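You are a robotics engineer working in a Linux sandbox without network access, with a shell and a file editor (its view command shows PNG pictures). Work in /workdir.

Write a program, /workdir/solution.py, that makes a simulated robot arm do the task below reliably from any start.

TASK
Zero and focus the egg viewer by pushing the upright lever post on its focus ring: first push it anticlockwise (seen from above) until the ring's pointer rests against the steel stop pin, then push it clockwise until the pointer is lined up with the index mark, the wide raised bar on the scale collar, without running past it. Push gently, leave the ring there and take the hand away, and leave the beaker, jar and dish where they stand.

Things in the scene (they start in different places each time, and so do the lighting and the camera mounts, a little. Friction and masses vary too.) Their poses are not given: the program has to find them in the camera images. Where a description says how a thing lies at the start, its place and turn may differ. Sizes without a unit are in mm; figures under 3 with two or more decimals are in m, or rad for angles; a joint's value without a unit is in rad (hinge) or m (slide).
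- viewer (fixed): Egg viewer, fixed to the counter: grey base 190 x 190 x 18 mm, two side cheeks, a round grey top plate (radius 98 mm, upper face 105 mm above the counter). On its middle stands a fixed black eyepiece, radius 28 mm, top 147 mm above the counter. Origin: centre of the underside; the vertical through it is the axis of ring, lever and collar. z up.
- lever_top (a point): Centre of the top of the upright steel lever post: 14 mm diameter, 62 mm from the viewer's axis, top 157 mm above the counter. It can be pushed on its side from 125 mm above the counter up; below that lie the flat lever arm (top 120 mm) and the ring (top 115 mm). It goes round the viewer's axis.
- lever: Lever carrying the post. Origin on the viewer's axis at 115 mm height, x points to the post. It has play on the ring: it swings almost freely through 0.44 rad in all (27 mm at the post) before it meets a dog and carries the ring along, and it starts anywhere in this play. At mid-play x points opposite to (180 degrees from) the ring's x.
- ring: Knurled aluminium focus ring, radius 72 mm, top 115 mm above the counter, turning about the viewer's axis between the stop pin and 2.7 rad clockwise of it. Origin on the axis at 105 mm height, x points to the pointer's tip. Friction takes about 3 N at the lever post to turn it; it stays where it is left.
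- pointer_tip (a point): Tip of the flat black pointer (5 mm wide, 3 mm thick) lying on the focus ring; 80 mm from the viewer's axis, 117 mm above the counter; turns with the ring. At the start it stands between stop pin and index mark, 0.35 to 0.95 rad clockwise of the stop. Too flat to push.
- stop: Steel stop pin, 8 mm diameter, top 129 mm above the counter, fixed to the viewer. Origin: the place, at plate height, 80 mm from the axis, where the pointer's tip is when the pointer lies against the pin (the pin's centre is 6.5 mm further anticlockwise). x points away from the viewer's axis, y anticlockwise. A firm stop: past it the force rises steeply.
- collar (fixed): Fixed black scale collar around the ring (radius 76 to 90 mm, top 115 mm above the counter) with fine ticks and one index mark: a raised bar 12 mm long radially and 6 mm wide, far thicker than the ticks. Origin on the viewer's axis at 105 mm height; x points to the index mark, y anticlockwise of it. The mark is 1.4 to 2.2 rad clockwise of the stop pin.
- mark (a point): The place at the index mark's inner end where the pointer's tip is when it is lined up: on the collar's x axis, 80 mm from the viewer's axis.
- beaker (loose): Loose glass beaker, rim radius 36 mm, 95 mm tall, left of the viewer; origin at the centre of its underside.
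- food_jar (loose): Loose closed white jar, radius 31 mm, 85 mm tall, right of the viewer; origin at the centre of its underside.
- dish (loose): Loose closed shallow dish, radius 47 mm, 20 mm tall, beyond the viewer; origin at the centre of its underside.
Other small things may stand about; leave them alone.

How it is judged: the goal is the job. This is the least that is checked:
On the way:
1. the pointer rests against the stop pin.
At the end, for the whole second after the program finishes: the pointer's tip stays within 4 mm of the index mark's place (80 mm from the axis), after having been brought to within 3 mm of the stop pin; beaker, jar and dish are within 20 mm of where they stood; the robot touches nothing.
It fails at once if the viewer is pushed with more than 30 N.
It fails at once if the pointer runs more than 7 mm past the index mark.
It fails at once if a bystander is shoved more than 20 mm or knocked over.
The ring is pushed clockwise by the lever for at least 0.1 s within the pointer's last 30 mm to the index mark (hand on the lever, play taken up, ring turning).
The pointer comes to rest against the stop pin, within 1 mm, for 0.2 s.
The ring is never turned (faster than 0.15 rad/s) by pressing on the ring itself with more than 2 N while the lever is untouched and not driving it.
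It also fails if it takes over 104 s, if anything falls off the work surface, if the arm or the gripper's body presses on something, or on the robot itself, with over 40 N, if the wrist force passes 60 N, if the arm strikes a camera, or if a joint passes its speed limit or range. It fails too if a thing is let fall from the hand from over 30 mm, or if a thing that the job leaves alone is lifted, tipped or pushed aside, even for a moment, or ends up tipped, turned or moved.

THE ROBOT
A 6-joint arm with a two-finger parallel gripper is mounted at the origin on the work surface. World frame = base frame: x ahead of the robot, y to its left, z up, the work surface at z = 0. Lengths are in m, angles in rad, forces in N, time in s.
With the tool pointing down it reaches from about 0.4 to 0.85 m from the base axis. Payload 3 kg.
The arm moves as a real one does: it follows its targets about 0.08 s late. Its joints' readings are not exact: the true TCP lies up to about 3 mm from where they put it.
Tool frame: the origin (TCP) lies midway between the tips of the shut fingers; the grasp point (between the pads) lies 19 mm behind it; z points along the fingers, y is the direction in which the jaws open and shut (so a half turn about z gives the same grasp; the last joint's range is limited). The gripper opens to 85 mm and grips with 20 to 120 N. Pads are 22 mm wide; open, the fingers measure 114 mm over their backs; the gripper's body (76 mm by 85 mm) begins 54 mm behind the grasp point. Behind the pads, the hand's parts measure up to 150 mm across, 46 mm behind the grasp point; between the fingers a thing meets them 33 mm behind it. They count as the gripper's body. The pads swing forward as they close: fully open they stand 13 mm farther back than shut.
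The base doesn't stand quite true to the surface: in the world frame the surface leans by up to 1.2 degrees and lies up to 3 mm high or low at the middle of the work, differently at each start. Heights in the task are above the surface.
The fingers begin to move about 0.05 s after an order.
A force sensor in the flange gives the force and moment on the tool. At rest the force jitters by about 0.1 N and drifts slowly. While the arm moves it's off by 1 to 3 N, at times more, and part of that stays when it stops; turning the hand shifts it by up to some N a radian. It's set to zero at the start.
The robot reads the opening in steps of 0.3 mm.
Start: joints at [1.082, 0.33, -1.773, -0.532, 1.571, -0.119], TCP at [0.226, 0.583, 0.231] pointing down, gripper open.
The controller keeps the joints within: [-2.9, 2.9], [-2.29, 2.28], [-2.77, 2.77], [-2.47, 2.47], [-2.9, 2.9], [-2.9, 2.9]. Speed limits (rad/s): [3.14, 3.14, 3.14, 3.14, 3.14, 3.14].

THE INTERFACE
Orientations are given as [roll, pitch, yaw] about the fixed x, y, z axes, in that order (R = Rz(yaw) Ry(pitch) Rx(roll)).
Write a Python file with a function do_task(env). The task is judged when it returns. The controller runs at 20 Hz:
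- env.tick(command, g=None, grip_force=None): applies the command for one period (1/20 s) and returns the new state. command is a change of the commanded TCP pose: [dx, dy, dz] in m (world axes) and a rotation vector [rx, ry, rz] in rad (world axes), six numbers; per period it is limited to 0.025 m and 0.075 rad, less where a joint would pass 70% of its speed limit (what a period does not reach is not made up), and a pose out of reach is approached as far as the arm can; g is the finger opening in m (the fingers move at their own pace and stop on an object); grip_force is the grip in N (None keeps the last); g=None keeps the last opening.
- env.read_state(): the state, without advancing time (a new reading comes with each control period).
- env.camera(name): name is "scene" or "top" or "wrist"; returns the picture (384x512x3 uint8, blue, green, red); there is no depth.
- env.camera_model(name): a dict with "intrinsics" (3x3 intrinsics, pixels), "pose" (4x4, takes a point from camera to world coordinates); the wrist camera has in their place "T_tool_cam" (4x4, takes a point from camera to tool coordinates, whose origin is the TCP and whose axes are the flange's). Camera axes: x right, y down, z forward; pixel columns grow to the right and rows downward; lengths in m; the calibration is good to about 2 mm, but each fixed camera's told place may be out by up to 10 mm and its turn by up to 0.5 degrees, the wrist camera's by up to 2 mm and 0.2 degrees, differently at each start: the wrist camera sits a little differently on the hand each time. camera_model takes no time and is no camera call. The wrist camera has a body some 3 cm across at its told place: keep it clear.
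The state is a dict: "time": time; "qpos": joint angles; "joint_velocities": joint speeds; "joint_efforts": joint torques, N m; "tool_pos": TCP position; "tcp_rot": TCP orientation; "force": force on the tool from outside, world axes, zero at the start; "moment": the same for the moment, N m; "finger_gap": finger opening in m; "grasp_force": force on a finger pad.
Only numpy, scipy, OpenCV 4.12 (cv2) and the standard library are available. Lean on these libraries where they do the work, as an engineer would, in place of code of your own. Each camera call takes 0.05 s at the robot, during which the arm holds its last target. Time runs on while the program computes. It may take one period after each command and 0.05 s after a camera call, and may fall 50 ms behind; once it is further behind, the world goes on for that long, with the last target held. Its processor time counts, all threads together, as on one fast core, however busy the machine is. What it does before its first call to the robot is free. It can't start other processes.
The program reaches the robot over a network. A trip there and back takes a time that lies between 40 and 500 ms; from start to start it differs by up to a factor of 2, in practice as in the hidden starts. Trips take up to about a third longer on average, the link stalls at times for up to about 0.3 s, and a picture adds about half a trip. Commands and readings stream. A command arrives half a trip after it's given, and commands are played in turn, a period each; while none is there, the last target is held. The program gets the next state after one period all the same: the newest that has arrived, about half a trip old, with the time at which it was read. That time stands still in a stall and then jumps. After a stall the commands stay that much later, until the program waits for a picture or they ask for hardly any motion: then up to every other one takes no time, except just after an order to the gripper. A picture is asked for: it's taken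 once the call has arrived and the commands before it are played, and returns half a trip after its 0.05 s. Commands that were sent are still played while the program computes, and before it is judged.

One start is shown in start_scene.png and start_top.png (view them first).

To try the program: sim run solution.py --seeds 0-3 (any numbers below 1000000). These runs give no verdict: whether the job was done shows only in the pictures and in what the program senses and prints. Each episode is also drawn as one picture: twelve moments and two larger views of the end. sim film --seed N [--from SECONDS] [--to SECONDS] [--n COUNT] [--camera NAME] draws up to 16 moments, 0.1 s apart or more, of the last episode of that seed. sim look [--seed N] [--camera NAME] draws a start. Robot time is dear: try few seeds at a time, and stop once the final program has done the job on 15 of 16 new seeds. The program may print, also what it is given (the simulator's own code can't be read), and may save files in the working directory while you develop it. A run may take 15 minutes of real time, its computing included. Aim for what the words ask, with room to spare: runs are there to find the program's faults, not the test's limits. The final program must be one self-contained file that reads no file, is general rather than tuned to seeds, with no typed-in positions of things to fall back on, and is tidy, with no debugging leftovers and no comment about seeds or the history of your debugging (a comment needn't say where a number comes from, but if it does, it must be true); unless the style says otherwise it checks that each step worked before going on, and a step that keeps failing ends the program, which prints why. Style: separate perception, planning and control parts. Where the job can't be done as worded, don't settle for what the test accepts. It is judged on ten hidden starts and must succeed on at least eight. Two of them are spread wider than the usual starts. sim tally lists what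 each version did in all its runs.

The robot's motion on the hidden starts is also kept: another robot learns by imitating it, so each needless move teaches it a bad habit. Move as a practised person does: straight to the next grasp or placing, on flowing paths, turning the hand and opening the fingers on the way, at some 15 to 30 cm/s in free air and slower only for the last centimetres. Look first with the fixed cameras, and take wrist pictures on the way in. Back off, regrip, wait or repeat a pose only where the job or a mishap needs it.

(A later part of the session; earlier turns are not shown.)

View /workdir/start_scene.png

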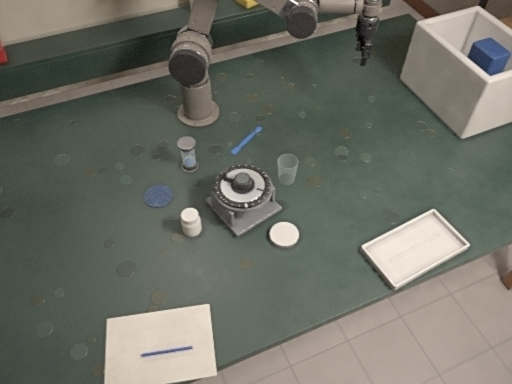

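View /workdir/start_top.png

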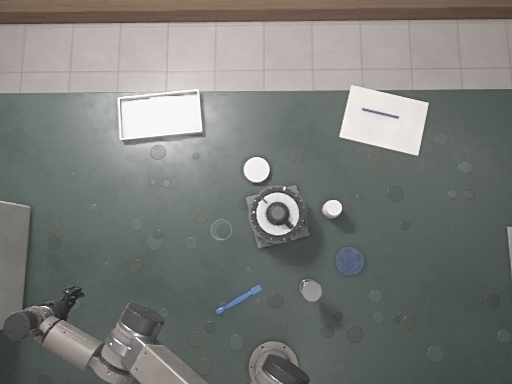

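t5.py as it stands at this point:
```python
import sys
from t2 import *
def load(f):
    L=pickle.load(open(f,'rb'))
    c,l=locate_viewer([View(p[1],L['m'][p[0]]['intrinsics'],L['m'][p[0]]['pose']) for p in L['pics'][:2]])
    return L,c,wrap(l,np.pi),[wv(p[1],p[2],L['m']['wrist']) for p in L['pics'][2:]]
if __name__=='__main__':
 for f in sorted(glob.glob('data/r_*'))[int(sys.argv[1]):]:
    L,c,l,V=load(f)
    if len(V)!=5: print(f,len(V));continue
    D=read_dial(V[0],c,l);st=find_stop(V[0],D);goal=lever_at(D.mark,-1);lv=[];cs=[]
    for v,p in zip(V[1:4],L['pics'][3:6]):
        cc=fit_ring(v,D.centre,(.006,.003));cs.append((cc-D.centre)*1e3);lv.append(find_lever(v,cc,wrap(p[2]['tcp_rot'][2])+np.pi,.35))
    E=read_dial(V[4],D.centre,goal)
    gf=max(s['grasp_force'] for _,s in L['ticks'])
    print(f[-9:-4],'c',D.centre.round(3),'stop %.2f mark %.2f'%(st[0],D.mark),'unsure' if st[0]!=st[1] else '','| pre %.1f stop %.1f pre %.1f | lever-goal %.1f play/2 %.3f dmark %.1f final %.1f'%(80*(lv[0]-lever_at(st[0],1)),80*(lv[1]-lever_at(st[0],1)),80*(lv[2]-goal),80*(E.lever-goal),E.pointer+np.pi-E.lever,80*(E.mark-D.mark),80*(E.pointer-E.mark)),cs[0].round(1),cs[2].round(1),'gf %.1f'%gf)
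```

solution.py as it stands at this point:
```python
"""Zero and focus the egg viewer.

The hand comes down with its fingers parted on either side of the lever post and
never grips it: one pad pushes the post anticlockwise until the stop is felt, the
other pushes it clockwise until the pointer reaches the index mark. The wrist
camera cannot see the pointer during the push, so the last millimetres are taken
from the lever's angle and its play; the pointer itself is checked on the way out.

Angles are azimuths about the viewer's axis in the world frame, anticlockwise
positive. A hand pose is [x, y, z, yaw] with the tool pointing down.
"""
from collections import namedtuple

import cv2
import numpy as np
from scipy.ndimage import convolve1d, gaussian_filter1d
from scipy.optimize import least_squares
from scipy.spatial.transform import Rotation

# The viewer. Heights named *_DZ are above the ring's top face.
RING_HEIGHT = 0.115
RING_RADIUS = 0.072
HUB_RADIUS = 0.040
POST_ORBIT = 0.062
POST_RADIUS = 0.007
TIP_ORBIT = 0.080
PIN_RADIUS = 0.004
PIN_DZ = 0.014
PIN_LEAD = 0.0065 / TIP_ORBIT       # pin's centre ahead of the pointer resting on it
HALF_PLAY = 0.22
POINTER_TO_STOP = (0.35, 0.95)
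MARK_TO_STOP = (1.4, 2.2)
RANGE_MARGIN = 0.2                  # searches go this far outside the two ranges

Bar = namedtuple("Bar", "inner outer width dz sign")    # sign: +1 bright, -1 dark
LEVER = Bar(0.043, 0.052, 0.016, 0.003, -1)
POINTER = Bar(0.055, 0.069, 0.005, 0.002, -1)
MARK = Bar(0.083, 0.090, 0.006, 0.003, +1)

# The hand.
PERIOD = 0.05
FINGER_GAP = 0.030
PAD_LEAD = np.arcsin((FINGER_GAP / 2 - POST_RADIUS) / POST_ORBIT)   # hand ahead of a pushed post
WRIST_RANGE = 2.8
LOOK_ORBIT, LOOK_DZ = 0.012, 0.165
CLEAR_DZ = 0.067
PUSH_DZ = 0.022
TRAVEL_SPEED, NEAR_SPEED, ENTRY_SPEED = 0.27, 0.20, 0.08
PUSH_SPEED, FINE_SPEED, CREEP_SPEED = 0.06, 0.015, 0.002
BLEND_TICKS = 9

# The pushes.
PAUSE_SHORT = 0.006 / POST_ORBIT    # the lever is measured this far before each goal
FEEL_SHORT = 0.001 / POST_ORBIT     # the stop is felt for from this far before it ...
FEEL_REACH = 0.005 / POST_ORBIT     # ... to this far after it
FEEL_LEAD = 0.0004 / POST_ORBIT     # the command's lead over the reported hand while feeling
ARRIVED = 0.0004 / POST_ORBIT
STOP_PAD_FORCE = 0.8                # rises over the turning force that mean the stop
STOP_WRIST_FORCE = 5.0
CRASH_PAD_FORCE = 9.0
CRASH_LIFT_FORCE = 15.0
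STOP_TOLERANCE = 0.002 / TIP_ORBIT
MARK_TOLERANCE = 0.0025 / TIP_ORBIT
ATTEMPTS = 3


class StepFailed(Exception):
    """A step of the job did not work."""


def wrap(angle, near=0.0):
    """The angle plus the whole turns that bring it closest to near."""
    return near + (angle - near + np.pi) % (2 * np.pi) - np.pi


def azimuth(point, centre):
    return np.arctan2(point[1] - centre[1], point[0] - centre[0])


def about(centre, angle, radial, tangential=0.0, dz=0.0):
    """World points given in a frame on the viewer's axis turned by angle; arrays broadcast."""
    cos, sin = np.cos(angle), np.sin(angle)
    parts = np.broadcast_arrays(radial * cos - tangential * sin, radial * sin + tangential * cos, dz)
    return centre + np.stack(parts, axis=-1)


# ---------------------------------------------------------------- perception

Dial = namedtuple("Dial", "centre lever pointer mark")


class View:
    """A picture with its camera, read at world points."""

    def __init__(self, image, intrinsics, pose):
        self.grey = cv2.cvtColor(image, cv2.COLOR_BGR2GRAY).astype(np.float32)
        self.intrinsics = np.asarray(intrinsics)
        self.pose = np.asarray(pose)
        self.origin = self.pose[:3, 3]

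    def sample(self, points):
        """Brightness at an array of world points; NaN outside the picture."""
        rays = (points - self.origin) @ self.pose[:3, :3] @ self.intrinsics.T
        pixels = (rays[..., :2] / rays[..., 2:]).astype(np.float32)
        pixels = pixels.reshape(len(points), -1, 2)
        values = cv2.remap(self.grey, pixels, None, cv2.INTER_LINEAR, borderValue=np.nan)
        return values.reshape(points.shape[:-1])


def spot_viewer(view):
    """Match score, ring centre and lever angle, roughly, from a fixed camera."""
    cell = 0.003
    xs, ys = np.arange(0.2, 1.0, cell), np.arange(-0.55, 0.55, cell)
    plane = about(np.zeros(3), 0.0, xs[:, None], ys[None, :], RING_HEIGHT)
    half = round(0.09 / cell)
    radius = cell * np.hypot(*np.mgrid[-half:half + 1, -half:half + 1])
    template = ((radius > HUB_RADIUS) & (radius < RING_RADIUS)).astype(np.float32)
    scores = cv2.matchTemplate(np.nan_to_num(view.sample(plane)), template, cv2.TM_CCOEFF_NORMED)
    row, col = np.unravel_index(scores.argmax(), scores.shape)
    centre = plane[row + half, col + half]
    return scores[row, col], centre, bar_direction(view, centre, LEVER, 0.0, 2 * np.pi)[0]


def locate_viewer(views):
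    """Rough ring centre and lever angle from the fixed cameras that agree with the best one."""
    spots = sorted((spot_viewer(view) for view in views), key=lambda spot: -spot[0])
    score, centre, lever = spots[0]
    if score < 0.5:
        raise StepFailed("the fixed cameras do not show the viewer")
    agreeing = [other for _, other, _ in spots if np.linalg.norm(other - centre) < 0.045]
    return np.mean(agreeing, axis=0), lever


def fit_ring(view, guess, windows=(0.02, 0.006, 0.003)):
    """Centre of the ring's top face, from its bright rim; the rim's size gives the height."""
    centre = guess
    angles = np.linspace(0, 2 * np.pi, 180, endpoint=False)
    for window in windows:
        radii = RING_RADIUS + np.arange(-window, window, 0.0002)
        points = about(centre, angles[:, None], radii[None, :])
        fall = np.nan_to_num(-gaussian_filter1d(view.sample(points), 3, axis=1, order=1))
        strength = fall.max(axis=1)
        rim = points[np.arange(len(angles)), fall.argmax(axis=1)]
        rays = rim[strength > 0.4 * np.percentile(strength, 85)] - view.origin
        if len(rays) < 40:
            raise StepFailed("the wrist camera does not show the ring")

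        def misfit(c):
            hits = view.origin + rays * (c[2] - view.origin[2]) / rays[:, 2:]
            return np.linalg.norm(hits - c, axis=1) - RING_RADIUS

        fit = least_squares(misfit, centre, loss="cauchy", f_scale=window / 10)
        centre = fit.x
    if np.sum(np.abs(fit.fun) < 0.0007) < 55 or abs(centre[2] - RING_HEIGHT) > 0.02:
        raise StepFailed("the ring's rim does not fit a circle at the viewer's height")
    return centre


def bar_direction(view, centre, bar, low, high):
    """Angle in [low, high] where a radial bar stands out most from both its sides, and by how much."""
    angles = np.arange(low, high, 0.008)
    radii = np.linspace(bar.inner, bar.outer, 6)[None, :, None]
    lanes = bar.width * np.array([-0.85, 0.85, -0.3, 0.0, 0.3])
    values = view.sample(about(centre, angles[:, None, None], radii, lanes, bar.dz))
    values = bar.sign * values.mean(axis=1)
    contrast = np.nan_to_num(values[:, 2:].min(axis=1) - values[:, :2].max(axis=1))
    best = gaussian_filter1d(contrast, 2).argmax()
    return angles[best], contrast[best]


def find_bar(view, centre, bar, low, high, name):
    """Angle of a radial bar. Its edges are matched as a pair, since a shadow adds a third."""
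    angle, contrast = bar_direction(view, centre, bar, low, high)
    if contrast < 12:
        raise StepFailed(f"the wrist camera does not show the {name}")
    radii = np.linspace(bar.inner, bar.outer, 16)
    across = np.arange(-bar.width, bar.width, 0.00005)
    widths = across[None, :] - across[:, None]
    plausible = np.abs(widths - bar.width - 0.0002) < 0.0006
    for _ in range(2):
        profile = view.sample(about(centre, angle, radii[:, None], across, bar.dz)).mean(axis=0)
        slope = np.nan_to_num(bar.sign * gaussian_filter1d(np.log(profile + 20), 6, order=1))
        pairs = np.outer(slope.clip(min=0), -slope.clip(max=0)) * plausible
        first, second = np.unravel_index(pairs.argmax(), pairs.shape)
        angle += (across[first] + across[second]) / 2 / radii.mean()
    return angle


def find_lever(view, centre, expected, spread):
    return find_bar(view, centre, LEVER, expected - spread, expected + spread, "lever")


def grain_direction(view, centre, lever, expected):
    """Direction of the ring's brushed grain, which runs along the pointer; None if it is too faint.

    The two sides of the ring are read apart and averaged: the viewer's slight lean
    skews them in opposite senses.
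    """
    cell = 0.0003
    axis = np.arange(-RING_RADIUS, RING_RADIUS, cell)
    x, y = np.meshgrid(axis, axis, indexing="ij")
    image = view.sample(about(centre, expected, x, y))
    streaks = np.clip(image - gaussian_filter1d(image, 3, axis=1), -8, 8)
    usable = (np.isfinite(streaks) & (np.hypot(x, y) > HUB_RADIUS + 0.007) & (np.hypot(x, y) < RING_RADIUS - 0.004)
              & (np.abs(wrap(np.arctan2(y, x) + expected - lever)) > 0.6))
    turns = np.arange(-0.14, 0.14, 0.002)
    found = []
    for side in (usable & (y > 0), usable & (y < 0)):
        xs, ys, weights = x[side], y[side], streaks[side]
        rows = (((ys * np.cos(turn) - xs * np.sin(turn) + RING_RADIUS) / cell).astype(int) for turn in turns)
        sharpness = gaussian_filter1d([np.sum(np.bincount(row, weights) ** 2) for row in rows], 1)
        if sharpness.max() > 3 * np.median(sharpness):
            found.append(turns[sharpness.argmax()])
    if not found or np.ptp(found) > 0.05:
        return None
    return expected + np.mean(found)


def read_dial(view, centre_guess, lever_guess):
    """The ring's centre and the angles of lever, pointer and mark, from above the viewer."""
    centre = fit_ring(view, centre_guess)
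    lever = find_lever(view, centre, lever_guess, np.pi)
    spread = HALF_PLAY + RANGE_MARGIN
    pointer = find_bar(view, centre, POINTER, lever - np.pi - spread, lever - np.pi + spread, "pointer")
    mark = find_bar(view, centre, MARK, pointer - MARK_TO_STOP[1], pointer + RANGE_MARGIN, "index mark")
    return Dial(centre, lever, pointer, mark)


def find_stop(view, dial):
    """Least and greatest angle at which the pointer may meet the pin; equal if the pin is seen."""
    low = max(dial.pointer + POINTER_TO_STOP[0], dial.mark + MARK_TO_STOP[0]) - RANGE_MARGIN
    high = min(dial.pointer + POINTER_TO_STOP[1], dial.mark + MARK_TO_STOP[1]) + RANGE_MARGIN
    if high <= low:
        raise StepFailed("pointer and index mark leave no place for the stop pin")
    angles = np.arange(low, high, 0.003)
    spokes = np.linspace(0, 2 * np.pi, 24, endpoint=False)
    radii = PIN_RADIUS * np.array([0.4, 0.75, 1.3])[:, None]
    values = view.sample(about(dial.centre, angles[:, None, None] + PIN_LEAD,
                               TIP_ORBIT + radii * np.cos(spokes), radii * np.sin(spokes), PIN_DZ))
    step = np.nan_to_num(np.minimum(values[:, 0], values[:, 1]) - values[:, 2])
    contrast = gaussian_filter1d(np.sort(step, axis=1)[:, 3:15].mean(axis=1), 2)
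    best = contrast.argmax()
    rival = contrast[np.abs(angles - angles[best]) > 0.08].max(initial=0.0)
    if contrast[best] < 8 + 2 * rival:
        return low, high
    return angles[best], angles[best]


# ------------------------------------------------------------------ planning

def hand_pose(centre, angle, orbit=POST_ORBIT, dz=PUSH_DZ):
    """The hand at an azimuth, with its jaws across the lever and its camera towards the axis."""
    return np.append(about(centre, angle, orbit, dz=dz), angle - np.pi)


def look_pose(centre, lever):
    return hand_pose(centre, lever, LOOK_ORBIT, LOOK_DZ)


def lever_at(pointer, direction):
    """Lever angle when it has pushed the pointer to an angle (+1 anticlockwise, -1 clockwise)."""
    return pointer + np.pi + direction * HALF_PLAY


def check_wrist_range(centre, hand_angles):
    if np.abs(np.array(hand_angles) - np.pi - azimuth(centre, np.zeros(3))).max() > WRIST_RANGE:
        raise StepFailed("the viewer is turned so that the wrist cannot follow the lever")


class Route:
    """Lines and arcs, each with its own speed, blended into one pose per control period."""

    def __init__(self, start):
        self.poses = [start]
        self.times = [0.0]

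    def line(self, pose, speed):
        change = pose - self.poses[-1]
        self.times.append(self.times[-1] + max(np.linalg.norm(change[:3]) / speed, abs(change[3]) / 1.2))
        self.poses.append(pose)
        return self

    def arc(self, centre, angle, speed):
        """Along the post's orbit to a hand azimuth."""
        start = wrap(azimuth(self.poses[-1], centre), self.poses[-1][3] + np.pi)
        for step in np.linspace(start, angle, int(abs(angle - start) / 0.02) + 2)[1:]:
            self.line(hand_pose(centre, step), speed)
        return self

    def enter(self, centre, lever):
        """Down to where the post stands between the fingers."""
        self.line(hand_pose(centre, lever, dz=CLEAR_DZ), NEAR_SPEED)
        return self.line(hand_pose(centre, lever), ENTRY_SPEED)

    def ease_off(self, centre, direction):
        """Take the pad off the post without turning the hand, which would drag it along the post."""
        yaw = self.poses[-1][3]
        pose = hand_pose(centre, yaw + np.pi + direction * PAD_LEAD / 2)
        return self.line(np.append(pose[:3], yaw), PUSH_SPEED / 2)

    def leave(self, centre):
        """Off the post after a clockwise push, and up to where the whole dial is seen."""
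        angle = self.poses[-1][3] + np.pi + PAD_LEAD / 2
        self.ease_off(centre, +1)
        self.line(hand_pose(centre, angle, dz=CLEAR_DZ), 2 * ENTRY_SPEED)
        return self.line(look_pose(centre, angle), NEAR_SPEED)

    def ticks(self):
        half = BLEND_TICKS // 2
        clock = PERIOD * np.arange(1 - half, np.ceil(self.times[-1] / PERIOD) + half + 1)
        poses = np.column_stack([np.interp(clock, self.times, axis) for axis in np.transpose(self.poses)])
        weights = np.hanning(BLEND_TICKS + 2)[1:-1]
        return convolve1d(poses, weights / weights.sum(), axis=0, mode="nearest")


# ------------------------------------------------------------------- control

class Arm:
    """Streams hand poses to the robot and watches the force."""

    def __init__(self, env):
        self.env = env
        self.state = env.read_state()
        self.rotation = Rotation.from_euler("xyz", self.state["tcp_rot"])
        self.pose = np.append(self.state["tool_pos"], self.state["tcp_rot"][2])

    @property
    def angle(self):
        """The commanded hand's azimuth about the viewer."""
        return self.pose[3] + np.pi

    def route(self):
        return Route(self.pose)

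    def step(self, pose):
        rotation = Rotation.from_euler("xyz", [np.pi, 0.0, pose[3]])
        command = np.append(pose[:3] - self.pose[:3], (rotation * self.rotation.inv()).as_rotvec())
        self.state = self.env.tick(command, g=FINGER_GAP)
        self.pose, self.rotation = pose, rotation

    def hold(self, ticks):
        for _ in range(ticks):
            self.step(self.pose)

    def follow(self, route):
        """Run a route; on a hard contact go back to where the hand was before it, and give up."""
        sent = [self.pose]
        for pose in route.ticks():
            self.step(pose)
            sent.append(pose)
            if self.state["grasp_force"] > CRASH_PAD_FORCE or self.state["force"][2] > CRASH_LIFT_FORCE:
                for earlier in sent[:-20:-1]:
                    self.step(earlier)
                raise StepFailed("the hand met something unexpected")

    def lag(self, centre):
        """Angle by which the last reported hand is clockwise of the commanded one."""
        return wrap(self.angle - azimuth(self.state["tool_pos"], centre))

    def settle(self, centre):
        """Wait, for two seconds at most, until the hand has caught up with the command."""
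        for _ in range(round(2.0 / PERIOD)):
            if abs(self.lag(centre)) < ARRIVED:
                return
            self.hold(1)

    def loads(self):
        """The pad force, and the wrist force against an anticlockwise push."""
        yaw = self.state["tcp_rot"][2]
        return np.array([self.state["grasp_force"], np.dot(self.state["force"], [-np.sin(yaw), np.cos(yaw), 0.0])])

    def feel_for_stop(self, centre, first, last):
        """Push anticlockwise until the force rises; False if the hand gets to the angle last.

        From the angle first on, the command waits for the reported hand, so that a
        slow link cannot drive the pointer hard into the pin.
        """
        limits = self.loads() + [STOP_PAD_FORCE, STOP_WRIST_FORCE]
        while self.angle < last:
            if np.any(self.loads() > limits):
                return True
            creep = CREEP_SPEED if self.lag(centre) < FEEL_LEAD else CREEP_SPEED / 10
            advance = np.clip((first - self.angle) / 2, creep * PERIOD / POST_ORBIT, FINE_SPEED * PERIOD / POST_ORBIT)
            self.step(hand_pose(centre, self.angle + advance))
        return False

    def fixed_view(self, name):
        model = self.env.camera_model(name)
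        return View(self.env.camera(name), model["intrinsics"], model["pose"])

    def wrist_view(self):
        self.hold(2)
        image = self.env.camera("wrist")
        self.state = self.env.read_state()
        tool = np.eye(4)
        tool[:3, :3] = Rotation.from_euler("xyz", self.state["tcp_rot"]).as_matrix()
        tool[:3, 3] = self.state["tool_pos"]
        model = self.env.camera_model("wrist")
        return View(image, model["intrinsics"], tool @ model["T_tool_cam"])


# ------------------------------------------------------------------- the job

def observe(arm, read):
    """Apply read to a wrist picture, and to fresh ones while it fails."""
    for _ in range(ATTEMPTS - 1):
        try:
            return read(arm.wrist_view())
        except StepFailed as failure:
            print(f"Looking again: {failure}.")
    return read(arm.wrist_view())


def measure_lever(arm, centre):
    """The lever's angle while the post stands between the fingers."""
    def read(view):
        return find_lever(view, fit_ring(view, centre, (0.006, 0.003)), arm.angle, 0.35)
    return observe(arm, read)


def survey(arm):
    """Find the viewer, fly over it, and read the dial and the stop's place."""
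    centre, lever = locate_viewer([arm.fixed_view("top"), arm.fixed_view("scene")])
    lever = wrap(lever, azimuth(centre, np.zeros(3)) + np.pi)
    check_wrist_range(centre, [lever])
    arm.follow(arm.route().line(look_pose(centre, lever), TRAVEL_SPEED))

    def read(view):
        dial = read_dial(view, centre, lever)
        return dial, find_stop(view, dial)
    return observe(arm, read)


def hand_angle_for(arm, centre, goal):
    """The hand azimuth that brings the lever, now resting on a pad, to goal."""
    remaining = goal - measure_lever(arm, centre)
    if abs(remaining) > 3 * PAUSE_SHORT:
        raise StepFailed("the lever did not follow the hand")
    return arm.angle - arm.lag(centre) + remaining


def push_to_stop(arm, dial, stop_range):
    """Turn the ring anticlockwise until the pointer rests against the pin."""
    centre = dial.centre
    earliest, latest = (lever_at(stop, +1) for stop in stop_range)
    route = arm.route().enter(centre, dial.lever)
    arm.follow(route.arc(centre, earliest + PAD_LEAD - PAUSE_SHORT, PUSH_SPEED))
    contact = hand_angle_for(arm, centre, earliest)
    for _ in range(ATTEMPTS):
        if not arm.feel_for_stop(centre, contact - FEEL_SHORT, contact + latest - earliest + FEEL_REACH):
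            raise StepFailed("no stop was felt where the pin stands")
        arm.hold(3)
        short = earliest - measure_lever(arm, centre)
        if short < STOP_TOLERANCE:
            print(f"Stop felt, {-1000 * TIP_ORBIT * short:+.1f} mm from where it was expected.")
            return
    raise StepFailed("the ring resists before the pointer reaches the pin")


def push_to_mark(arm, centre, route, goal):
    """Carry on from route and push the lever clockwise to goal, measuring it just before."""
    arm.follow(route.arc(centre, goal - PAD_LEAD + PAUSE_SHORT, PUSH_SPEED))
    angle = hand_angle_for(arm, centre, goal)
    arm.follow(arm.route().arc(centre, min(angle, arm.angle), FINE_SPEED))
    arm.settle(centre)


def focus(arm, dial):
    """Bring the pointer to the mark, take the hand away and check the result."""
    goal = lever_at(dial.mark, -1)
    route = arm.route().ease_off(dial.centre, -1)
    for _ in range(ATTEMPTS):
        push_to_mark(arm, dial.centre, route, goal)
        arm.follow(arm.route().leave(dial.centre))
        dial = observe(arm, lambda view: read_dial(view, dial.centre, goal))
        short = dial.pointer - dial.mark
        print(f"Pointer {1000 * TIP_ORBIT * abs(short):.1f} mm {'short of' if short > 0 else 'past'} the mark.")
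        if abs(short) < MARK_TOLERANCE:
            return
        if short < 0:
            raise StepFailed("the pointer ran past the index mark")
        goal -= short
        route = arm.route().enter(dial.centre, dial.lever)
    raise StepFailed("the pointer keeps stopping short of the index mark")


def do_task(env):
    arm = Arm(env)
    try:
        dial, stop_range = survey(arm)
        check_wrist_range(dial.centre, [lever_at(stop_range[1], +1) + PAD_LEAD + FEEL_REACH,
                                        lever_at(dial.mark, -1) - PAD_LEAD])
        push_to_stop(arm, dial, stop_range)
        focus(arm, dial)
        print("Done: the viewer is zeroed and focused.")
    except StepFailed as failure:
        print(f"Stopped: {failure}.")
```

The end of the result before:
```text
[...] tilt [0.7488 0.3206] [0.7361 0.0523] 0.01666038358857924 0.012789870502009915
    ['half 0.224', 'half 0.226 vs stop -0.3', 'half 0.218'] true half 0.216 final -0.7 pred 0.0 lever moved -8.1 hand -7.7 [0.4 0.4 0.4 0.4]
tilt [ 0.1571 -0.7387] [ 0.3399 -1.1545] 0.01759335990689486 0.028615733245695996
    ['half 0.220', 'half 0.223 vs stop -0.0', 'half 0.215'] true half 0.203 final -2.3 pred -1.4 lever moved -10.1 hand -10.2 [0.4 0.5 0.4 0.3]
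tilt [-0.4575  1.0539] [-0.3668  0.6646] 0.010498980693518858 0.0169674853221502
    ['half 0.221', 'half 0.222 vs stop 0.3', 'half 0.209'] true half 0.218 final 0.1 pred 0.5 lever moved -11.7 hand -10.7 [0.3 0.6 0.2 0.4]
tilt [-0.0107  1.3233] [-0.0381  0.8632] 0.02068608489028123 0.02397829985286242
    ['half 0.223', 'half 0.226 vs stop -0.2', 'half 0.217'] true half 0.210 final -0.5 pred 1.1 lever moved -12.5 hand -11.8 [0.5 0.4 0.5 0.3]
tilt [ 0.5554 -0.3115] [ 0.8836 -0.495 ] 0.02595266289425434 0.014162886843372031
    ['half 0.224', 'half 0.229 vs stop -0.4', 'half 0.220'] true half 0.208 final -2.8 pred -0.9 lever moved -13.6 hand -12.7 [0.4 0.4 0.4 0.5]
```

```bash
cd /workdir; cat > solution.py <<'E'
"""Zero and focus the egg viewer.

The hand comes down with its fingers parted on either side of the lever post and
never grips it: one pad pushes the post anticlockwise until the stop is felt, the
other pushes it clockwise until the pointer reaches the index mark. The pointer is
out of the wrist camera's sight during a push, so the last millimetres are taken
from the ring's grain or the lever; the pointer itself is checked on the way out.

Angles are azimuths about the viewer's axis in the world frame, anticlockwise
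positive. A hand pose is [x, y, z, yaw] with the tool pointing down.
"""
from collections import namedtuple

import cv2
import numpy as np
from scipy.ndimage import convolve1d, gaussian_filter1d
from scipy.optimize import least_squares
from scipy.spatial.transform import Rotation

ANTICLOCKWISE, CLOCKWISE = +1, -1

# The viewer. Heights named dz are above the ring's top face.
RING_HEIGHT = 0.115
RING_RADIUS = 0.072
HUB_RADIUS = 0.040
POST_ORBIT = 0.062
POST_RADIUS = 0.007
TIP_ORBIT = 0.080
TICK_ORBIT, TICK_DZ, TICK_COUNT = 0.088, 0.0005, 24
PIN_RADIUS, PIN_DZ = 0.004, 0.014
PIN_LEAD = 0.0065 / TIP_ORBIT       # the pin's centre ahead of a pointer resting on it
HALF_PLAY = 0.22
POINTER_TO_STOP = (0.35, 0.95)
MARK_TO_STOP = (1.4, 2.2)
RANGE_MARGIN = 0.2                  # searches go this far outside the stated ranges

Bar = namedtuple("Bar", "name inner outer width dz sign")   # sign: +1 bright, -1 dark
LEVER = Bar("lever", 0.043, 0.052, 0.016, 0.003, -1)
POINTER = Bar("pointer", 0.055, 0.069, 0.005, 0.002, -1)
MARK = Bar("index mark", 0.083, 0.090, 0.006, 0.003, +1)

# The hand.
PERIOD = 0.05
FINGER_GAP = 0.030
PAD_LEAD = np.arcsin((FINGER_GAP / 2 - POST_RADIUS) / POST_ORBIT)   # the hand ahead of a pushed post
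WRIST_RANGE = 2.75
PAD_SKEW = 0.4                      # how far the pads may stand askew when the wrist is at its end
LOOK_ORBIT, LOOK_DZ = 0.012, 0.170
CLEAR_DZ = 0.068
PUSH_DZ = 0.024
TRAVEL_SPEED, NEAR_SPEED, ENTRY_SPEED = 0.27, 0.20, 0.08
PUSH_SPEED, FINE_SPEED, CREEP_SPEED = 0.06, 0.015, 0.002
TURN_SPEED = 1.2
BLEND_TICKS = 9

# The pushes.
PAUSE_SHORT = 0.006 / POST_ORBIT    # the ring is measured this far before each goal
FEEL_SHORT = 0.001 / POST_ORBIT     # the stop is felt for from this far before it ...
FEEL_REACH = 0.005 / POST_ORBIT     # ... to this far after it
FEEL_LEAD = 0.0004 / POST_ORBIT     # the command's lead over the reported hand while feeling
ARRIVED = 0.0004 / POST_ORBIT
AIM_SHORT = 0.0006 / TIP_ORBIT      # better a hair short of the mark than past it
STOP_RISE = (0.8, 5.0)              # rise of the pad force or the wrist force that means the stop
CRASH_PAD_FORCE, CRASH_LIFT_FORCE = 9.0, 16.0
STOP_TOLERANCE = 0.0015 / TIP_ORBIT
MARK_TOLERANCE = 0.0025 / TIP_ORBIT
ATTEMPTS = 3


class StepFailed(Exception):
    """A step of the job did not work."""


def wrap(angle, near=0.0):
    """The angle plus the whole turns that bring it closest to near."""
    return near + (angle - near + np.pi) % (2 * np.pi) - np.pi


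def azimuth(point, centre=(0.0, 0.0)):
    return np.arctan2(point[1] - centre[1], point[0] - centre[0])


def about(centre, angle, radial, tangential=0.0, dz=0.0):
    """World points given in a frame at centre turned by angle; arrays broadcast."""
    cos, sin = np.cos(angle), np.sin(angle)
    parts = np.broadcast_arrays(radial * cos - tangential * sin, radial * sin + tangential * cos, dz)
    return centre + np.stack(parts, axis=-1)


def transform(rotation, translation):
    matrix = np.eye(4)
    matrix[:3, :3], matrix[:3, 3] = rotation.as_matrix(), translation
    return matrix


def lever_at(pointer, direction):
    """The lever's angle when it has pushed the pointer to an angle."""
    return pointer + np.pi + direction * HALF_PLAY


# ---------------------------------------------------------------- perception

Dial = namedtuple("Dial", "centre lever pointer mark")


class View(namedtuple("View", "grey intrinsics pose")):
    """A picture with its camera, read at world points."""

    @classmethod
    def of(cls, image, intrinsics, pose):
        grey = cv2.cvtColor(image, cv2.COLOR_BGR2GRAY).astype(np.float32)
        return cls(grey, np.asarray(intrinsics), np.asarray(pose))

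    @property
    def origin(self):
        return self.pose[:3, 3]

    def sample(self, points):
        """Brightness at an array of world points; NaN outside the picture."""
        rays = (points - self.origin) @ self.pose[:3, :3] @ self.intrinsics.T
        pixels = (rays[..., :2] / rays[..., 2:]).astype(np.float32).reshape(len(points), -1, 2)
        values = cv2.remap(self.grey, pixels, None, cv2.INTER_LINEAR, borderValue=np.nan)
        return values.reshape(points.shape[:-1])


def spot_viewer(view):
    """Match score, ring centre and lever angle, roughly, from a fixed camera."""
    cell = 0.003
    xs, ys = np.arange(0.2, 1.0, cell), np.arange(-0.55, 0.55, cell)
    plane = about(np.zeros(3), 0.0, xs[:, None], ys[None, :], RING_HEIGHT)
    half = round(0.09 / cell)
    radius = cell * np.hypot(*np.mgrid[-half:half + 1, -half:half + 1])
    template = ((radius > HUB_RADIUS) & (radius < RING_RADIUS)).astype(np.float32)
    scores = cv2.matchTemplate(np.nan_to_num(view.sample(plane)), template, cv2.TM_CCOEFF_NORMED)
    row, col = np.unravel_index(scores.argmax(), scores.shape)
    centre = plane[row + half, col + half]
    return scores[row, col], centre, bar_direction(view, centre, LEVER, 0.0, 2 * np.pi)[0]


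def locate_viewer(views):
    """Rough ring centre and lever angle. Views come most trusted first; those that agree are averaged."""
    spots = [spot_viewer(view) for view in views]
    score, centre, _ = max(spots, key=lambda spot: spot[0])
    if score < 0.5:
        raise StepFailed("the fixed cameras do not show the viewer")
    agreeing = [spot for spot in spots if np.linalg.norm(spot[1] - centre) < 0.045]
    return np.mean([spot[1] for spot in agreeing], axis=0), agreeing[0][2]


def fit_ring(view, centre, windows):
    """Centre of the ring's top face, from its rim, sought in ever narrower windows around a guess."""
    angles = np.linspace(0, 2 * np.pi, 180, endpoint=False)
    for window in windows:
        radii = RING_RADIUS + np.arange(-window, window, 0.0002)
        points = about(centre, angles[:, None], radii[None, :])
        fall = np.nan_to_num(-gaussian_filter1d(view.sample(points), 3, axis=1, order=1))
        strength = fall.max(axis=1)
        rim = points[np.arange(len(angles)), fall.argmax(axis=1)]
        rays = rim[strength > 0.4 * np.percentile(strength, 85)] - view.origin
        if len(rays) < 40:
            raise StepFailed("the wrist camera does not show the ring")

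        def misfit(c):
            hits = view.origin + rays * (c[2] - view.origin[2]) / rays[:, 2:]
            return np.linalg.norm(hits - c, axis=1) - RING_RADIUS

        fit = least_squares(misfit, centre, loss="cauchy", f_scale=window / 10)
        centre = fit.x
    if np.sum(np.abs(fit.fun) < 0.0007) < 45 or abs(centre[2] - RING_HEIGHT) > 0.02:
        raise StepFailed("the ring's rim does not fit a circle at the viewer's height")
    return centre


def square_to_collar(view, centre, mark):
    """The view with its camera moved so that the collar lies level, at centre, with its mark at mark.

    The collar's ticks give its pose. This takes out the counter's lean and the arm's
    errors, which would shift the angles read by some millimetres at the pointer.
    The view comes back unchanged if too few ticks fit.
    """
    angles = mark + np.arange(1, TICK_COUNT) * 2 * np.pi / TICK_COUNT
    span = np.arange(-0.004, 0.004, 0.0002)
    points = about(centre, angles[:, None, None], TICK_ORBIT + span[:, None], span, TICK_DZ)
    points = points.reshape(len(angles), -1, 3)
    patches = view.sample(points)
    peak, ground = patches.max(axis=1), np.median(patches, axis=1)
    weights = (patches - (peak + ground)[:, None] / 2).clip(min=0)
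    seen = (peak > ground + 40) & (np.mean(weights > 0, axis=1) < 0.15)
    if seen.sum() < 7:
        return view
    weights = weights[seen] / weights[seen].sum(axis=1, keepdims=True)
    rays = np.einsum("tp,tpx->tx", weights, points[seen]) - view.origin
    rays /= np.linalg.norm(rays, axis=1, keepdims=True)
    ticks = about(np.zeros(3), angles[seen], TICK_ORBIT, dz=TICK_DZ)

    def misfit(move):
        placed = Rotation.from_rotvec(move[3:]).apply(ticks) + centre + move[:3]
        return np.cross(placed - view.origin, rays).ravel()

    fit = least_squares(misfit, np.zeros(6), loss="cauchy", f_scale=0.0002)
    fitting = np.linalg.norm(fit.fun.reshape(-1, 3), axis=1) < 0.0003
    if fitting.sum() < 7 or np.linalg.norm(fit.x[3:]) > 0.05:
        return view
    found = transform(Rotation.from_rotvec(fit.x[3:]), centre + fit.x[:3])
    return view._replace(pose=transform(Rotation.identity(), centre) @ np.linalg.inv(found) @ view.pose)


def bar_direction(view, centre, bar, low, high):
    """Angle in [low, high] where a radial bar stands out most from both its sides, and by how much."""
    angles = np.arange(low, high, 0.008)
    radii = np.linspace(bar.inner, bar.outer, 6)[None, :, None]
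    lanes = bar.width * np.array([-0.85, 0.85, -0.3, 0.0, 0.3])
    values = view.sample(about(centre, angles[:, None, None], radii, lanes, bar.dz))
    values = bar.sign * values.mean(axis=1)
    contrast = np.nan_to_num(values[:, 2:].min(axis=1) - values[:, :2].max(axis=1))
    best = gaussian_filter1d(contrast, 2).argmax()
    return angles[best], contrast[best]


def find_bar(view, centre, bar, expected, spread):
    """Angle of a radial bar. Its edges are matched as a pair, since a shadow adds a third."""
    angle, contrast = bar_direction(view, centre, bar, expected - spread, expected + spread)
    if contrast < 12:
        raise StepFailed(f"the wrist camera does not show the {bar.name}")
    radii = np.linspace(bar.inner, bar.outer, 16)
    across = np.arange(-bar.width, bar.width, 0.00005)
    excess = across[None, :] - across[:, None] - bar.width
    plausible = (excess > -0.0004) & (excess < 0.0008)
    for _ in range(2):
        profile = view.sample(about(centre, angle, radii[:, None], across, bar.dz)).mean(axis=0)
        slope = np.nan_to_num(bar.sign * gaussian_filter1d(np.log(profile + 20), 6, order=1))
        pairs = np.outer(slope.clip(min=0), -slope.clip(max=0)) * plausible
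        first, second = np.unravel_index(pairs.argmax(), pairs.shape)
        angle += (across[first] + across[second]) / 2 / radii.mean()
    return angle


def grain_direction(view, centre, expected):
    """Direction of the ring's brushed grain, which runs along the pointer; None if it is too faint.

    The two sides of the ring are read apart and must not disagree.
    """
    cell = 0.0003
    axis = np.arange(-RING_RADIUS, RING_RADIUS, cell)
    x, y = np.meshgrid(axis, axis, indexing="ij")
    image = view.sample(about(centre, expected, x, y))
    streaks = np.clip(image - gaussian_filter1d(image, 3, axis=1), -8, 8)
    radius = np.hypot(x, y)
    clear_of_hand = x > -0.7 * radius
    usable = np.isfinite(streaks) & clear_of_hand & (radius > HUB_RADIUS + 0.007) & (radius < RING_RADIUS - 0.004)
    turns = np.arange(-0.14, 0.14, 0.002)
    found = []
    for side in (usable & (y > 0), usable & (y < 0)):
        xs, ys, weights = x[side], y[side], streaks[side]
        rows = (((ys * np.cos(turn) - xs * np.sin(turn) + RING_RADIUS) / cell).astype(int) for turn in turns)
        sharpness = gaussian_filter1d([float(np.sum(np.bincount(row, weights) ** 2)) for row in rows], 1)
        if sharpness.max() > 4 * np.median(sharpness):
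            found.append(turns[sharpness.argmax()])
    if not found or np.ptp(found) > 0.04:
        return None
    return expected + np.mean(found)


def read_dial(view, centre, lever):
    """The squared view and the dial read from it, from above the viewer; centre and lever are guesses."""
    centre = fit_ring(view, centre, (0.02, 0.006, 0.003))
    lever = find_bar(view, centre, LEVER, lever, np.pi)
    pointer = find_bar(view, centre, POINTER, lever - np.pi, HALF_PLAY + RANGE_MARGIN)
    mark = find_bar(view, centre, MARK, pointer - MARK_TO_STOP[1] / 2, MARK_TO_STOP[1] / 2 + RANGE_MARGIN)
    view = square_to_collar(view, centre, mark)
    return view, Dial(centre, find_bar(view, centre, LEVER, lever, 0.1),
                      find_bar(view, centre, POINTER, pointer, 0.1), mark)


def read_pushed_pointer(view, dial, hand, direction):
    """The pointer's angle while the hand, at the azimuth hand, holds the lever against its dog."""
    centre = fit_ring(view, dial.centre, (0.008, 0.003))
    view = square_to_collar(view, centre, dial.mark)
    lever = hand - direction * PAD_LEAD
    lever_offset = lever_at(0.0, direction)
    pointer = grain_direction(view, centre, lever - lever_offset)
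    if pointer is None:
        pointer = find_bar(view, centre, LEVER, lever, 0.2) - lever_offset
    return pointer


def find_stop(view, dial):
    """Least and greatest angle at which the pointer may meet the pin; equal if the pin is seen."""
    low = max(dial.pointer + POINTER_TO_STOP[0], dial.mark + MARK_TO_STOP[0]) - RANGE_MARGIN
    high = min(dial.pointer + POINTER_TO_STOP[1], dial.mark + MARK_TO_STOP[1]) + RANGE_MARGIN
    if high <= low:
        raise StepFailed("pointer and index mark leave no place for the stop pin")
    angles = np.arange(low, high, 0.003)
    spokes = np.linspace(0, 2 * np.pi, 24, endpoint=False)
    radii = PIN_RADIUS * np.array([0.4, 0.75, 1.3])[:, None]
    values = view.sample(about(dial.centre, angles[:, None, None] + PIN_LEAD,
                               TIP_ORBIT + radii * np.cos(spokes), radii * np.sin(spokes), PIN_DZ))
    step = np.nan_to_num(np.minimum(values[:, 0], values[:, 1]) - values[:, 2])
    contrast = gaussian_filter1d(np.sort(step, axis=1)[:, 3:15].mean(axis=1), 2)
    best = contrast.argmax()
    rival = contrast[np.abs(angles - angles[best]) > 0.08].max(initial=0.0)
    if contrast[best] < 8 + 2 * rival:
        return low, high
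    return angles[best], angles[best]


# ------------------------------------------------------------------ planning

def hand_pose(centre, angle, orbit=POST_ORBIT, dz=PUSH_DZ):
    """The hand at an azimuth, with its jaws across the lever and its camera towards the axis."""
    return np.append(about(centre, angle, orbit, dz=dz), angle - np.pi)


def look_pose(centre, angle):
    """The hand where its camera sees the whole dial."""
    return hand_pose(centre, angle, LOOK_ORBIT, LOOK_DZ)


def hand_at(pointer, direction):
    """The hand's azimuth when it has pushed the pointer to an angle."""
    return lever_at(pointer, direction) + direction * PAD_LEAD


class Route:
    """Lines and arcs, each with its own speed, blended into one pose per control period."""

    def __init__(self, start):
        self.poses = [start]
        self.times = [0.0]

    def line(self, pose, speed):
        change = pose - self.poses[-1]
        self.times.append(self.times[-1] + max(np.linalg.norm(change[:3]) / speed, abs(change[3]) / TURN_SPEED))
        self.poses.append(pose)
        return self

    def arc(self, centre, angle, speed):
        """Along the post's orbit to a hand azimuth."""
        start = wrap(azimuth(self.poses[-1], centre), self.poses[-1][3] + np.pi)
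        for step in np.linspace(start, angle, int(abs(angle - start) / 0.02) + 2)[1:]:
            self.line(hand_pose(centre, step), speed)
        return self

    def enter(self, centre, lever):
        """Down to where the post stands between the fingers."""
        self.line(hand_pose(centre, lever, dz=CLEAR_DZ), NEAR_SPEED)
        return self.line(hand_pose(centre, lever), ENTRY_SPEED)

    def ease_off(self, centre, direction):
        """Take the pad off the post without turning the hand, which would drag it along the post."""
        yaw = self.poses[-1][3]
        pose = hand_pose(centre, yaw + np.pi + direction * PAD_LEAD / 2)
        return self.line(np.append(pose[:3], yaw), PUSH_SPEED / 2)

    def leave(self, centre):
        """Off the post after a clockwise push, and up to where the whole dial is seen."""
        angle = self.poses[-1][3] + np.pi + PAD_LEAD / 2
        self.ease_off(centre, ANTICLOCKWISE)
        self.line(hand_pose(centre, angle, dz=CLEAR_DZ), 2 * ENTRY_SPEED)
        return self.line(look_pose(centre, angle), NEAR_SPEED)

    def ticks(self):
        half = BLEND_TICKS // 2
        clock = PERIOD * np.arange(1 - half, np.ceil(self.times[-1] / PERIOD) + half + 1)
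        poses = np.column_stack([np.interp(clock, self.times, axis) for axis in np.transpose(self.poses)])
        weights = np.hanning(BLEND_TICKS + 2)[1:-1]
        return convolve1d(poses, weights / weights.sum(), axis=0, mode="nearest")


# ------------------------------------------------------------------- control

class Arm:
    """Streams hand poses to the robot, watches the force and takes the pictures."""

    def __init__(self, env):
        self.env = env
        self.state = env.read_state()
        self.rotation = Rotation.from_euler("xyz", self.state["tcp_rot"])
        self.pose = np.append(self.state["tool_pos"], self.state["tcp_rot"][2])
        self.wrist_offset = self.pose[3] + self.state["qpos"][5] - azimuth(self.pose)

    @property
    def angle(self):
        """The commanded hand's azimuth about the viewer."""
        return self.pose[3] + np.pi

    def reported_angle(self, centre):
        return wrap(azimuth(self.state["tool_pos"], centre), self.angle)

    def reachable_yaw(self, pose):
        """The yaw nearest to the pose's that the last joint's range allows."""
        middle = azimuth(pose) + self.wrist_offset
        return np.clip(pose[3], middle - WRIST_RANGE, middle + WRIST_RANGE)

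    def route(self):
        return Route(self.pose)

    def step(self, pose):
        rotation = Rotation.from_euler("xyz", [np.pi, 0.0, self.reachable_yaw(pose)])
        command = np.append(pose[:3] - self.pose[:3], (rotation * self.rotation.inv()).as_rotvec())
        self.state = self.env.tick(command, g=FINGER_GAP)
        self.pose, self.rotation = pose, rotation

    def hold(self, seconds, until=lambda: False):
        for _ in range(round(seconds / PERIOD)):
            if until():
                return
            self.step(self.pose)

    def follow(self, route):
        """Run a route; on a hard contact retrace its last second and give up."""
        sent = [self.pose]
        for pose in route.ticks():
            self.step(pose)
            sent.append(pose)
            if self.state["grasp_force"] > CRASH_PAD_FORCE or self.state["force"][2] > CRASH_LIFT_FORCE:
                for earlier in reversed(sent[-round(1.0 / PERIOD):]):
                    self.step(earlier)
                raise StepFailed("the hand met something unexpected")

    def loads(self):
        """The pad force, and the wrist force against an anticlockwise push."""
        backwards = [-np.sin(self.pose[3]), np.cos(self.pose[3]), 0.0]
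        return np.array([self.state["grasp_force"], np.dot(self.state["force"], backwards)])

    def feel_for_stop(self, centre, first, last):
        """Push anticlockwise until the force rises; False if the hand gets to the angle last.

        From the angle first on, the command waits for the reported hand, so that a
        slow link cannot drive the pointer hard into the pin.
        """
        limits = self.loads() + STOP_RISE
        per_period = PERIOD / POST_ORBIT
        while self.angle < last:
            if np.any(self.loads() > limits):
                return True
            keeping_up = self.angle - self.reported_angle(centre) < FEEL_LEAD
            creep = CREEP_SPEED if keeping_up else CREEP_SPEED / 10
            advance = np.clip((first - self.angle) / 2, creep * per_period, FINE_SPEED * per_period)
            self.step(hand_pose(centre, self.angle + advance))
        return False

    def fixed_view(self, name):
        model = self.env.camera_model(name)
        return View.of(self.env.camera(name), model["intrinsics"], model["pose"])

    def wrist_view(self):
        """A wrist picture, placed by a reading taken with the arm at rest."""
        self.hold(0.1)
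        image = self.env.camera("wrist")
        self.state = self.env.read_state()
        self.hold(1.0, until=lambda: np.abs(self.state["joint_velocities"]).max() < 0.04)
        tool = transform(Rotation.from_euler("xyz", self.state["tcp_rot"]), self.state["tool_pos"])
        model = self.env.camera_model("wrist")
        return View.of(image, model["intrinsics"], tool @ model["T_tool_cam"])


# ------------------------------------------------------------------- the job

def observe(arm, read, shift=0.0):
    """Apply read to a wrist picture; while it fails, move sideways by shift and take another."""
    for attempt in range(1, ATTEMPTS):
        try:
            return read(arm.wrist_view())
        except StepFailed as failure:
            print(f"Looking again: {failure}.")
        if shift:
            place = about(arm.pose[:3], arm.pose[3], 0.0, shift * attempt * (-1) ** (attempt + 1))
            arm.follow(arm.route().line(np.append(place, arm.pose[3]), NEAR_SPEED))
    return read(arm.wrist_view())


def survey(arm):
    """Find the viewer, fly over it, and read the dial and the stop's place."""
    centre, lever = locate_viewer([arm.fixed_view("top"), arm.fixed_view("scene")])
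    lever = wrap(lever, azimuth(centre) + np.pi)
    arm.follow(arm.route().line(look_pose(centre, lever), TRAVEL_SPEED))

    def read(view):
        view, dial = read_dial(view, centre, lever)
        dial = Dial(dial.centre, *(np.array(dial[1:]) + wrap(dial.lever, azimuth(centre) + np.pi) - dial.lever))
        return dial, find_stop(view, dial)

    dial, stop_range = observe(arm, read, shift=0.035)
    for angle in (hand_at(stop_range[0], ANTICLOCKWISE), hand_at(dial.mark, CLOCKWISE)):
        pose = hand_pose(dial.centre, angle)
        if abs(arm.reachable_yaw(pose) - pose[3]) > PAD_SKEW:
            raise StepFailed("the viewer is turned so that the wrist cannot follow the lever")
    return dial, stop_range


def measure_pointer(arm, dial, direction):
    return observe(arm, lambda view: read_pushed_pointer(view, dial, arm.reported_angle(dial.centre), direction))


def push_near(arm, route, dial, goal, direction):
    """Carry on from route, push the pointer nearly to goal, and return the hand azimuth that gets it there."""
    arm.follow(route.arc(dial.centre, hand_at(goal, direction) - direction * PAUSE_SHORT, PUSH_SPEED))
    remaining = goal - measure_pointer(arm, dial, direction)
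    if abs(remaining) > 3 * PAUSE_SHORT:
        raise StepFailed("the ring did not follow the hand")
    return arm.reported_angle(dial.centre) + remaining


def zero(arm, dial, stop_range):
    """Turn the ring anticlockwise until the pointer rests against the pin."""
    earliest, latest = stop_range
    contact = push_near(arm, arm.route().enter(dial.centre, dial.lever), dial, earliest, ANTICLOCKWISE)
    for _ in range(ATTEMPTS):
        if not arm.feel_for_stop(dial.centre, contact - FEEL_SHORT, contact + latest - earliest + FEEL_REACH):
            raise StepFailed("no stop was felt where the pin stands")
        arm.hold(0.15)
        beyond = measure_pointer(arm, dial, ANTICLOCKWISE) - earliest
        if beyond > -STOP_TOLERANCE:
            print(f"Stop felt, {1000 * TIP_ORBIT * beyond:+.1f} mm from where it was first expected.")
            return
    raise StepFailed("the ring resists before the pointer reaches the pin")


def focus(arm, dial):
    """Push the pointer clockwise to the mark, take the hand away and check the result."""
    centre = dial.centre
    route = arm.route().ease_off(centre, CLOCKWISE)
    for _ in range(ATTEMPTS):
        end = push_near(arm, route, dial, dial.mark + AIM_SHORT, CLOCKWISE)
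        arm.follow(arm.route().arc(centre, min(end, arm.angle), FINE_SPEED))
        arm.hold(2.0, until=lambda: arm.reported_angle(centre) - arm.angle < ARRIVED)
        arm.follow(arm.route().leave(centre))
        _, result = observe(arm, lambda view: read_dial(view, centre, arm.angle), shift=0.035)
        short = result.pointer - result.mark
        print(f"Pointer {1000 * TIP_ORBIT * abs(short):.1f} mm {'short of' if short > 0 else 'past'} the mark.")
        if abs(short) < MARK_TOLERANCE:
            return
        if short < 0:
            raise StepFailed("the pointer ran past the index mark")
        route = arm.route().enter(centre, result.lever)
    raise StepFailed("the pointer keeps stopping short of the index mark")


def do_task(env):
    arm = Arm(env)
    try:
        dial, stop_range = survey(arm)
        zero(arm, dial, stop_range)
        focus(arm, dial)
        print("Done: the viewer is zeroed and focused.")
    except StepFailed as failure:
        print(f"Stopped: {failure}.")
E
cat > t5.py <<'E'
import sys,glob,pickle,time
from solution import *
import solution as S
np.set_printoptions(precision=3,suppress=True,linewidth=200)
def wv(im,s,m): return View.of(im,m['intrinsics'],transform(Rotation.from_euler('xyz',s['tcp_rot']),s['tool_pos'])@m['T_tool_cam'])
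def load(f):
    L=pickle.load(open(f,'rb'))
    c,l=locate_viewer([View.of(p[1],L['m'][p[0]]['intrinsics'],L['m'][p[0]]['pose']) for p in L['pics'][:2]])
    return L,c,wrap(l,np.pi),[wv(p[1],p[2],L['m']['wrist']) for p in L['pics'][2:]]
def tilt(a,b): return 'NOSQ' if a is b else np.degrees(Rotation.from_matrix((a.pose@np.linalg.inv(b.pose))[:3,:3]).as_rotvec()).round(1)
if __name__=='__main__':
 for f in sorted(glob.glob('data/r_*'))[int(sys.argv[1]):]:
    L,c,l,V=load(f)
    if len(V)!=5: print(f,len(V));continue
    v,D=read_dial(V[0],c,l);st=find_stop(v,D);T=[tilt(V[0],v)];out=[]
    for k,(v0,p) in enumerate(zip(V[1:4],L['pics'][3:6])):
        s=1 if k<2 else -1;h=wrap(azimuth(p[2]['tool_pos'],D.centre),np.pi);t=time.time()
        cc=fit_ring(v0,D.centre,(.008,.003));v=square_to_collar(v0,cc,D.mark);T.append(tilt(v0,v))
        g=grain_direction(v,cc,h-hand_at(0,s));t=time.time()-t;lv=find_bar(v,cc,LEVER,h-s*PAD_LEAD,.2)-lever_at(0,s);ref=st[0] if k<2 else D.mark
        out.append('%s/%.1f'%('None' if g is None else '%.1f'%(80*(g-ref)),80*(lv-ref)))
    v,E=read_dial(V[4],D.centre,l);T.append(tilt(V[4],v))
    print(f[-9:-4],D.centre,'stop %.2f mark %.2f'%(st[0],D.mark),'UNSURE' if st[0]!=st[1] else '',out,'final %.1f half %.3f'%(80*(E.pointer-E.mark),wrap(E.pointer+np.pi-E.lever)),'gf %.1f Fz %.1f'%(max(s['grasp_force'] for _,s in L['ticks']),max(s['force'][2] for _,s in L['ticks'])),'qd %.3f'%max(abs(p[2]['joint_velocities']).max() for p in L['pics']),'t %.2f'%t,'\n      ',*T)
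E
python3 t5.py 3
```

```text
06522 [0.559 0.051 0.112] stop 1.57 mark -0.30  ['-14.4/-14.0', '-0.1/0.4', '12.1/12.0'] final 0.7 half 0.221 gf 6.4 Fz 6.1 qd 0.019 t 0.06 
       [-0.3  1.3 -0.1] [-0.5  1.2  0.1] [-0.6  1.1 -0.1] [-0.3  1.  -0.2] [-0.2  1.1 -0.1]
24555 [ 0.587 -0.098  0.109] stop 0.88 mark -1.28  ['-10.4/-10.2', '0.4/0.5', '11.7/12.5'] final -1.1 half 0.219 gf 6.1 Fz 10.2 qd 0.010 t 0.06 
       [0.6 0.2 0.2] NOSQ [ 0.7 -0.1  0.2] [0.8 0.1 0.2] [ 0.6 -0.1  0.1]
22301 [0.475 0.111 0.111] stop 1.04 mark -1.13  ['-8.0/-7.1', '-0.9/0.2', '7.1/7.1'] final -0.7 half 0.221 gf 5.6 Fz 5.7 qd 0.017 t 0.06 
       [0.7 0.4 0.1] [0.9 0.2 0.1] [0.7 0.2 0.1] [0.7 0.1 0.1] [0.8 0.  0. ]
20870 [ 0.497 -0.001  0.107] stop 1.26 mark -0.81  ['-8.1/-8.0', '0.3/0.3', '8.5/8.7'] final -2.2 half 0.211 gf 4.5 Fz 5.7 qd 0.009 t 0.07 
       [ 0.2 -0.8  0.5] [ 0.1 -0.9  0.6] [ 0.4 -0.8  0.5] [ 0.1 -0.9  0.4] [ 0.4 -1.2  0.3]
12937 [ 0.504 -0.     0.114] stop 0.87 mark -1.19  ['-9.4/-8.1', '0.3/1.6', '10.7/10.9'] final 0.2 half 0.224 gf 5.2 Fz 8.2 qd 0.018 t 0.06 
       [-0.5  1.1  0. ] NOSQ NOSQ [-0.5  0.7  0.1] [-0.4  0.7 -0.2]
83522 [0.552 0.021 0.116] stop 1.11 mark -0.83  ['-10.4/-9.6', '-0.3/0.6', '12.4/11.9'] final -0.4 half 0.235 gf 5.4 Fz 6.3 qd 0.028 t 0.06 
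       [-0.   1.3 -0.1] [-0.5  1.  -0.1] [-0.3  1.  -0.1] [-1.2  1.1 -0.3] [ 0.   0.9 -0.1]
17899 [0.551 0.19  0.116] stop 0.98 mark -0.56  ['-8.1/-8.1', '-0.3/0.6', '11.2/11.1'] final -2.8 half 0.214 gf 4.5 Fz 5.0 qd 0.020 t 0.06 
       [ 0.6 -0.3  0.4] [ 0.6 -0.4  0.4] [ 0.6 -0.7  0.5] [ 0.9 -0.3  0.5] [ 0.9 -0.5  0.3]
```

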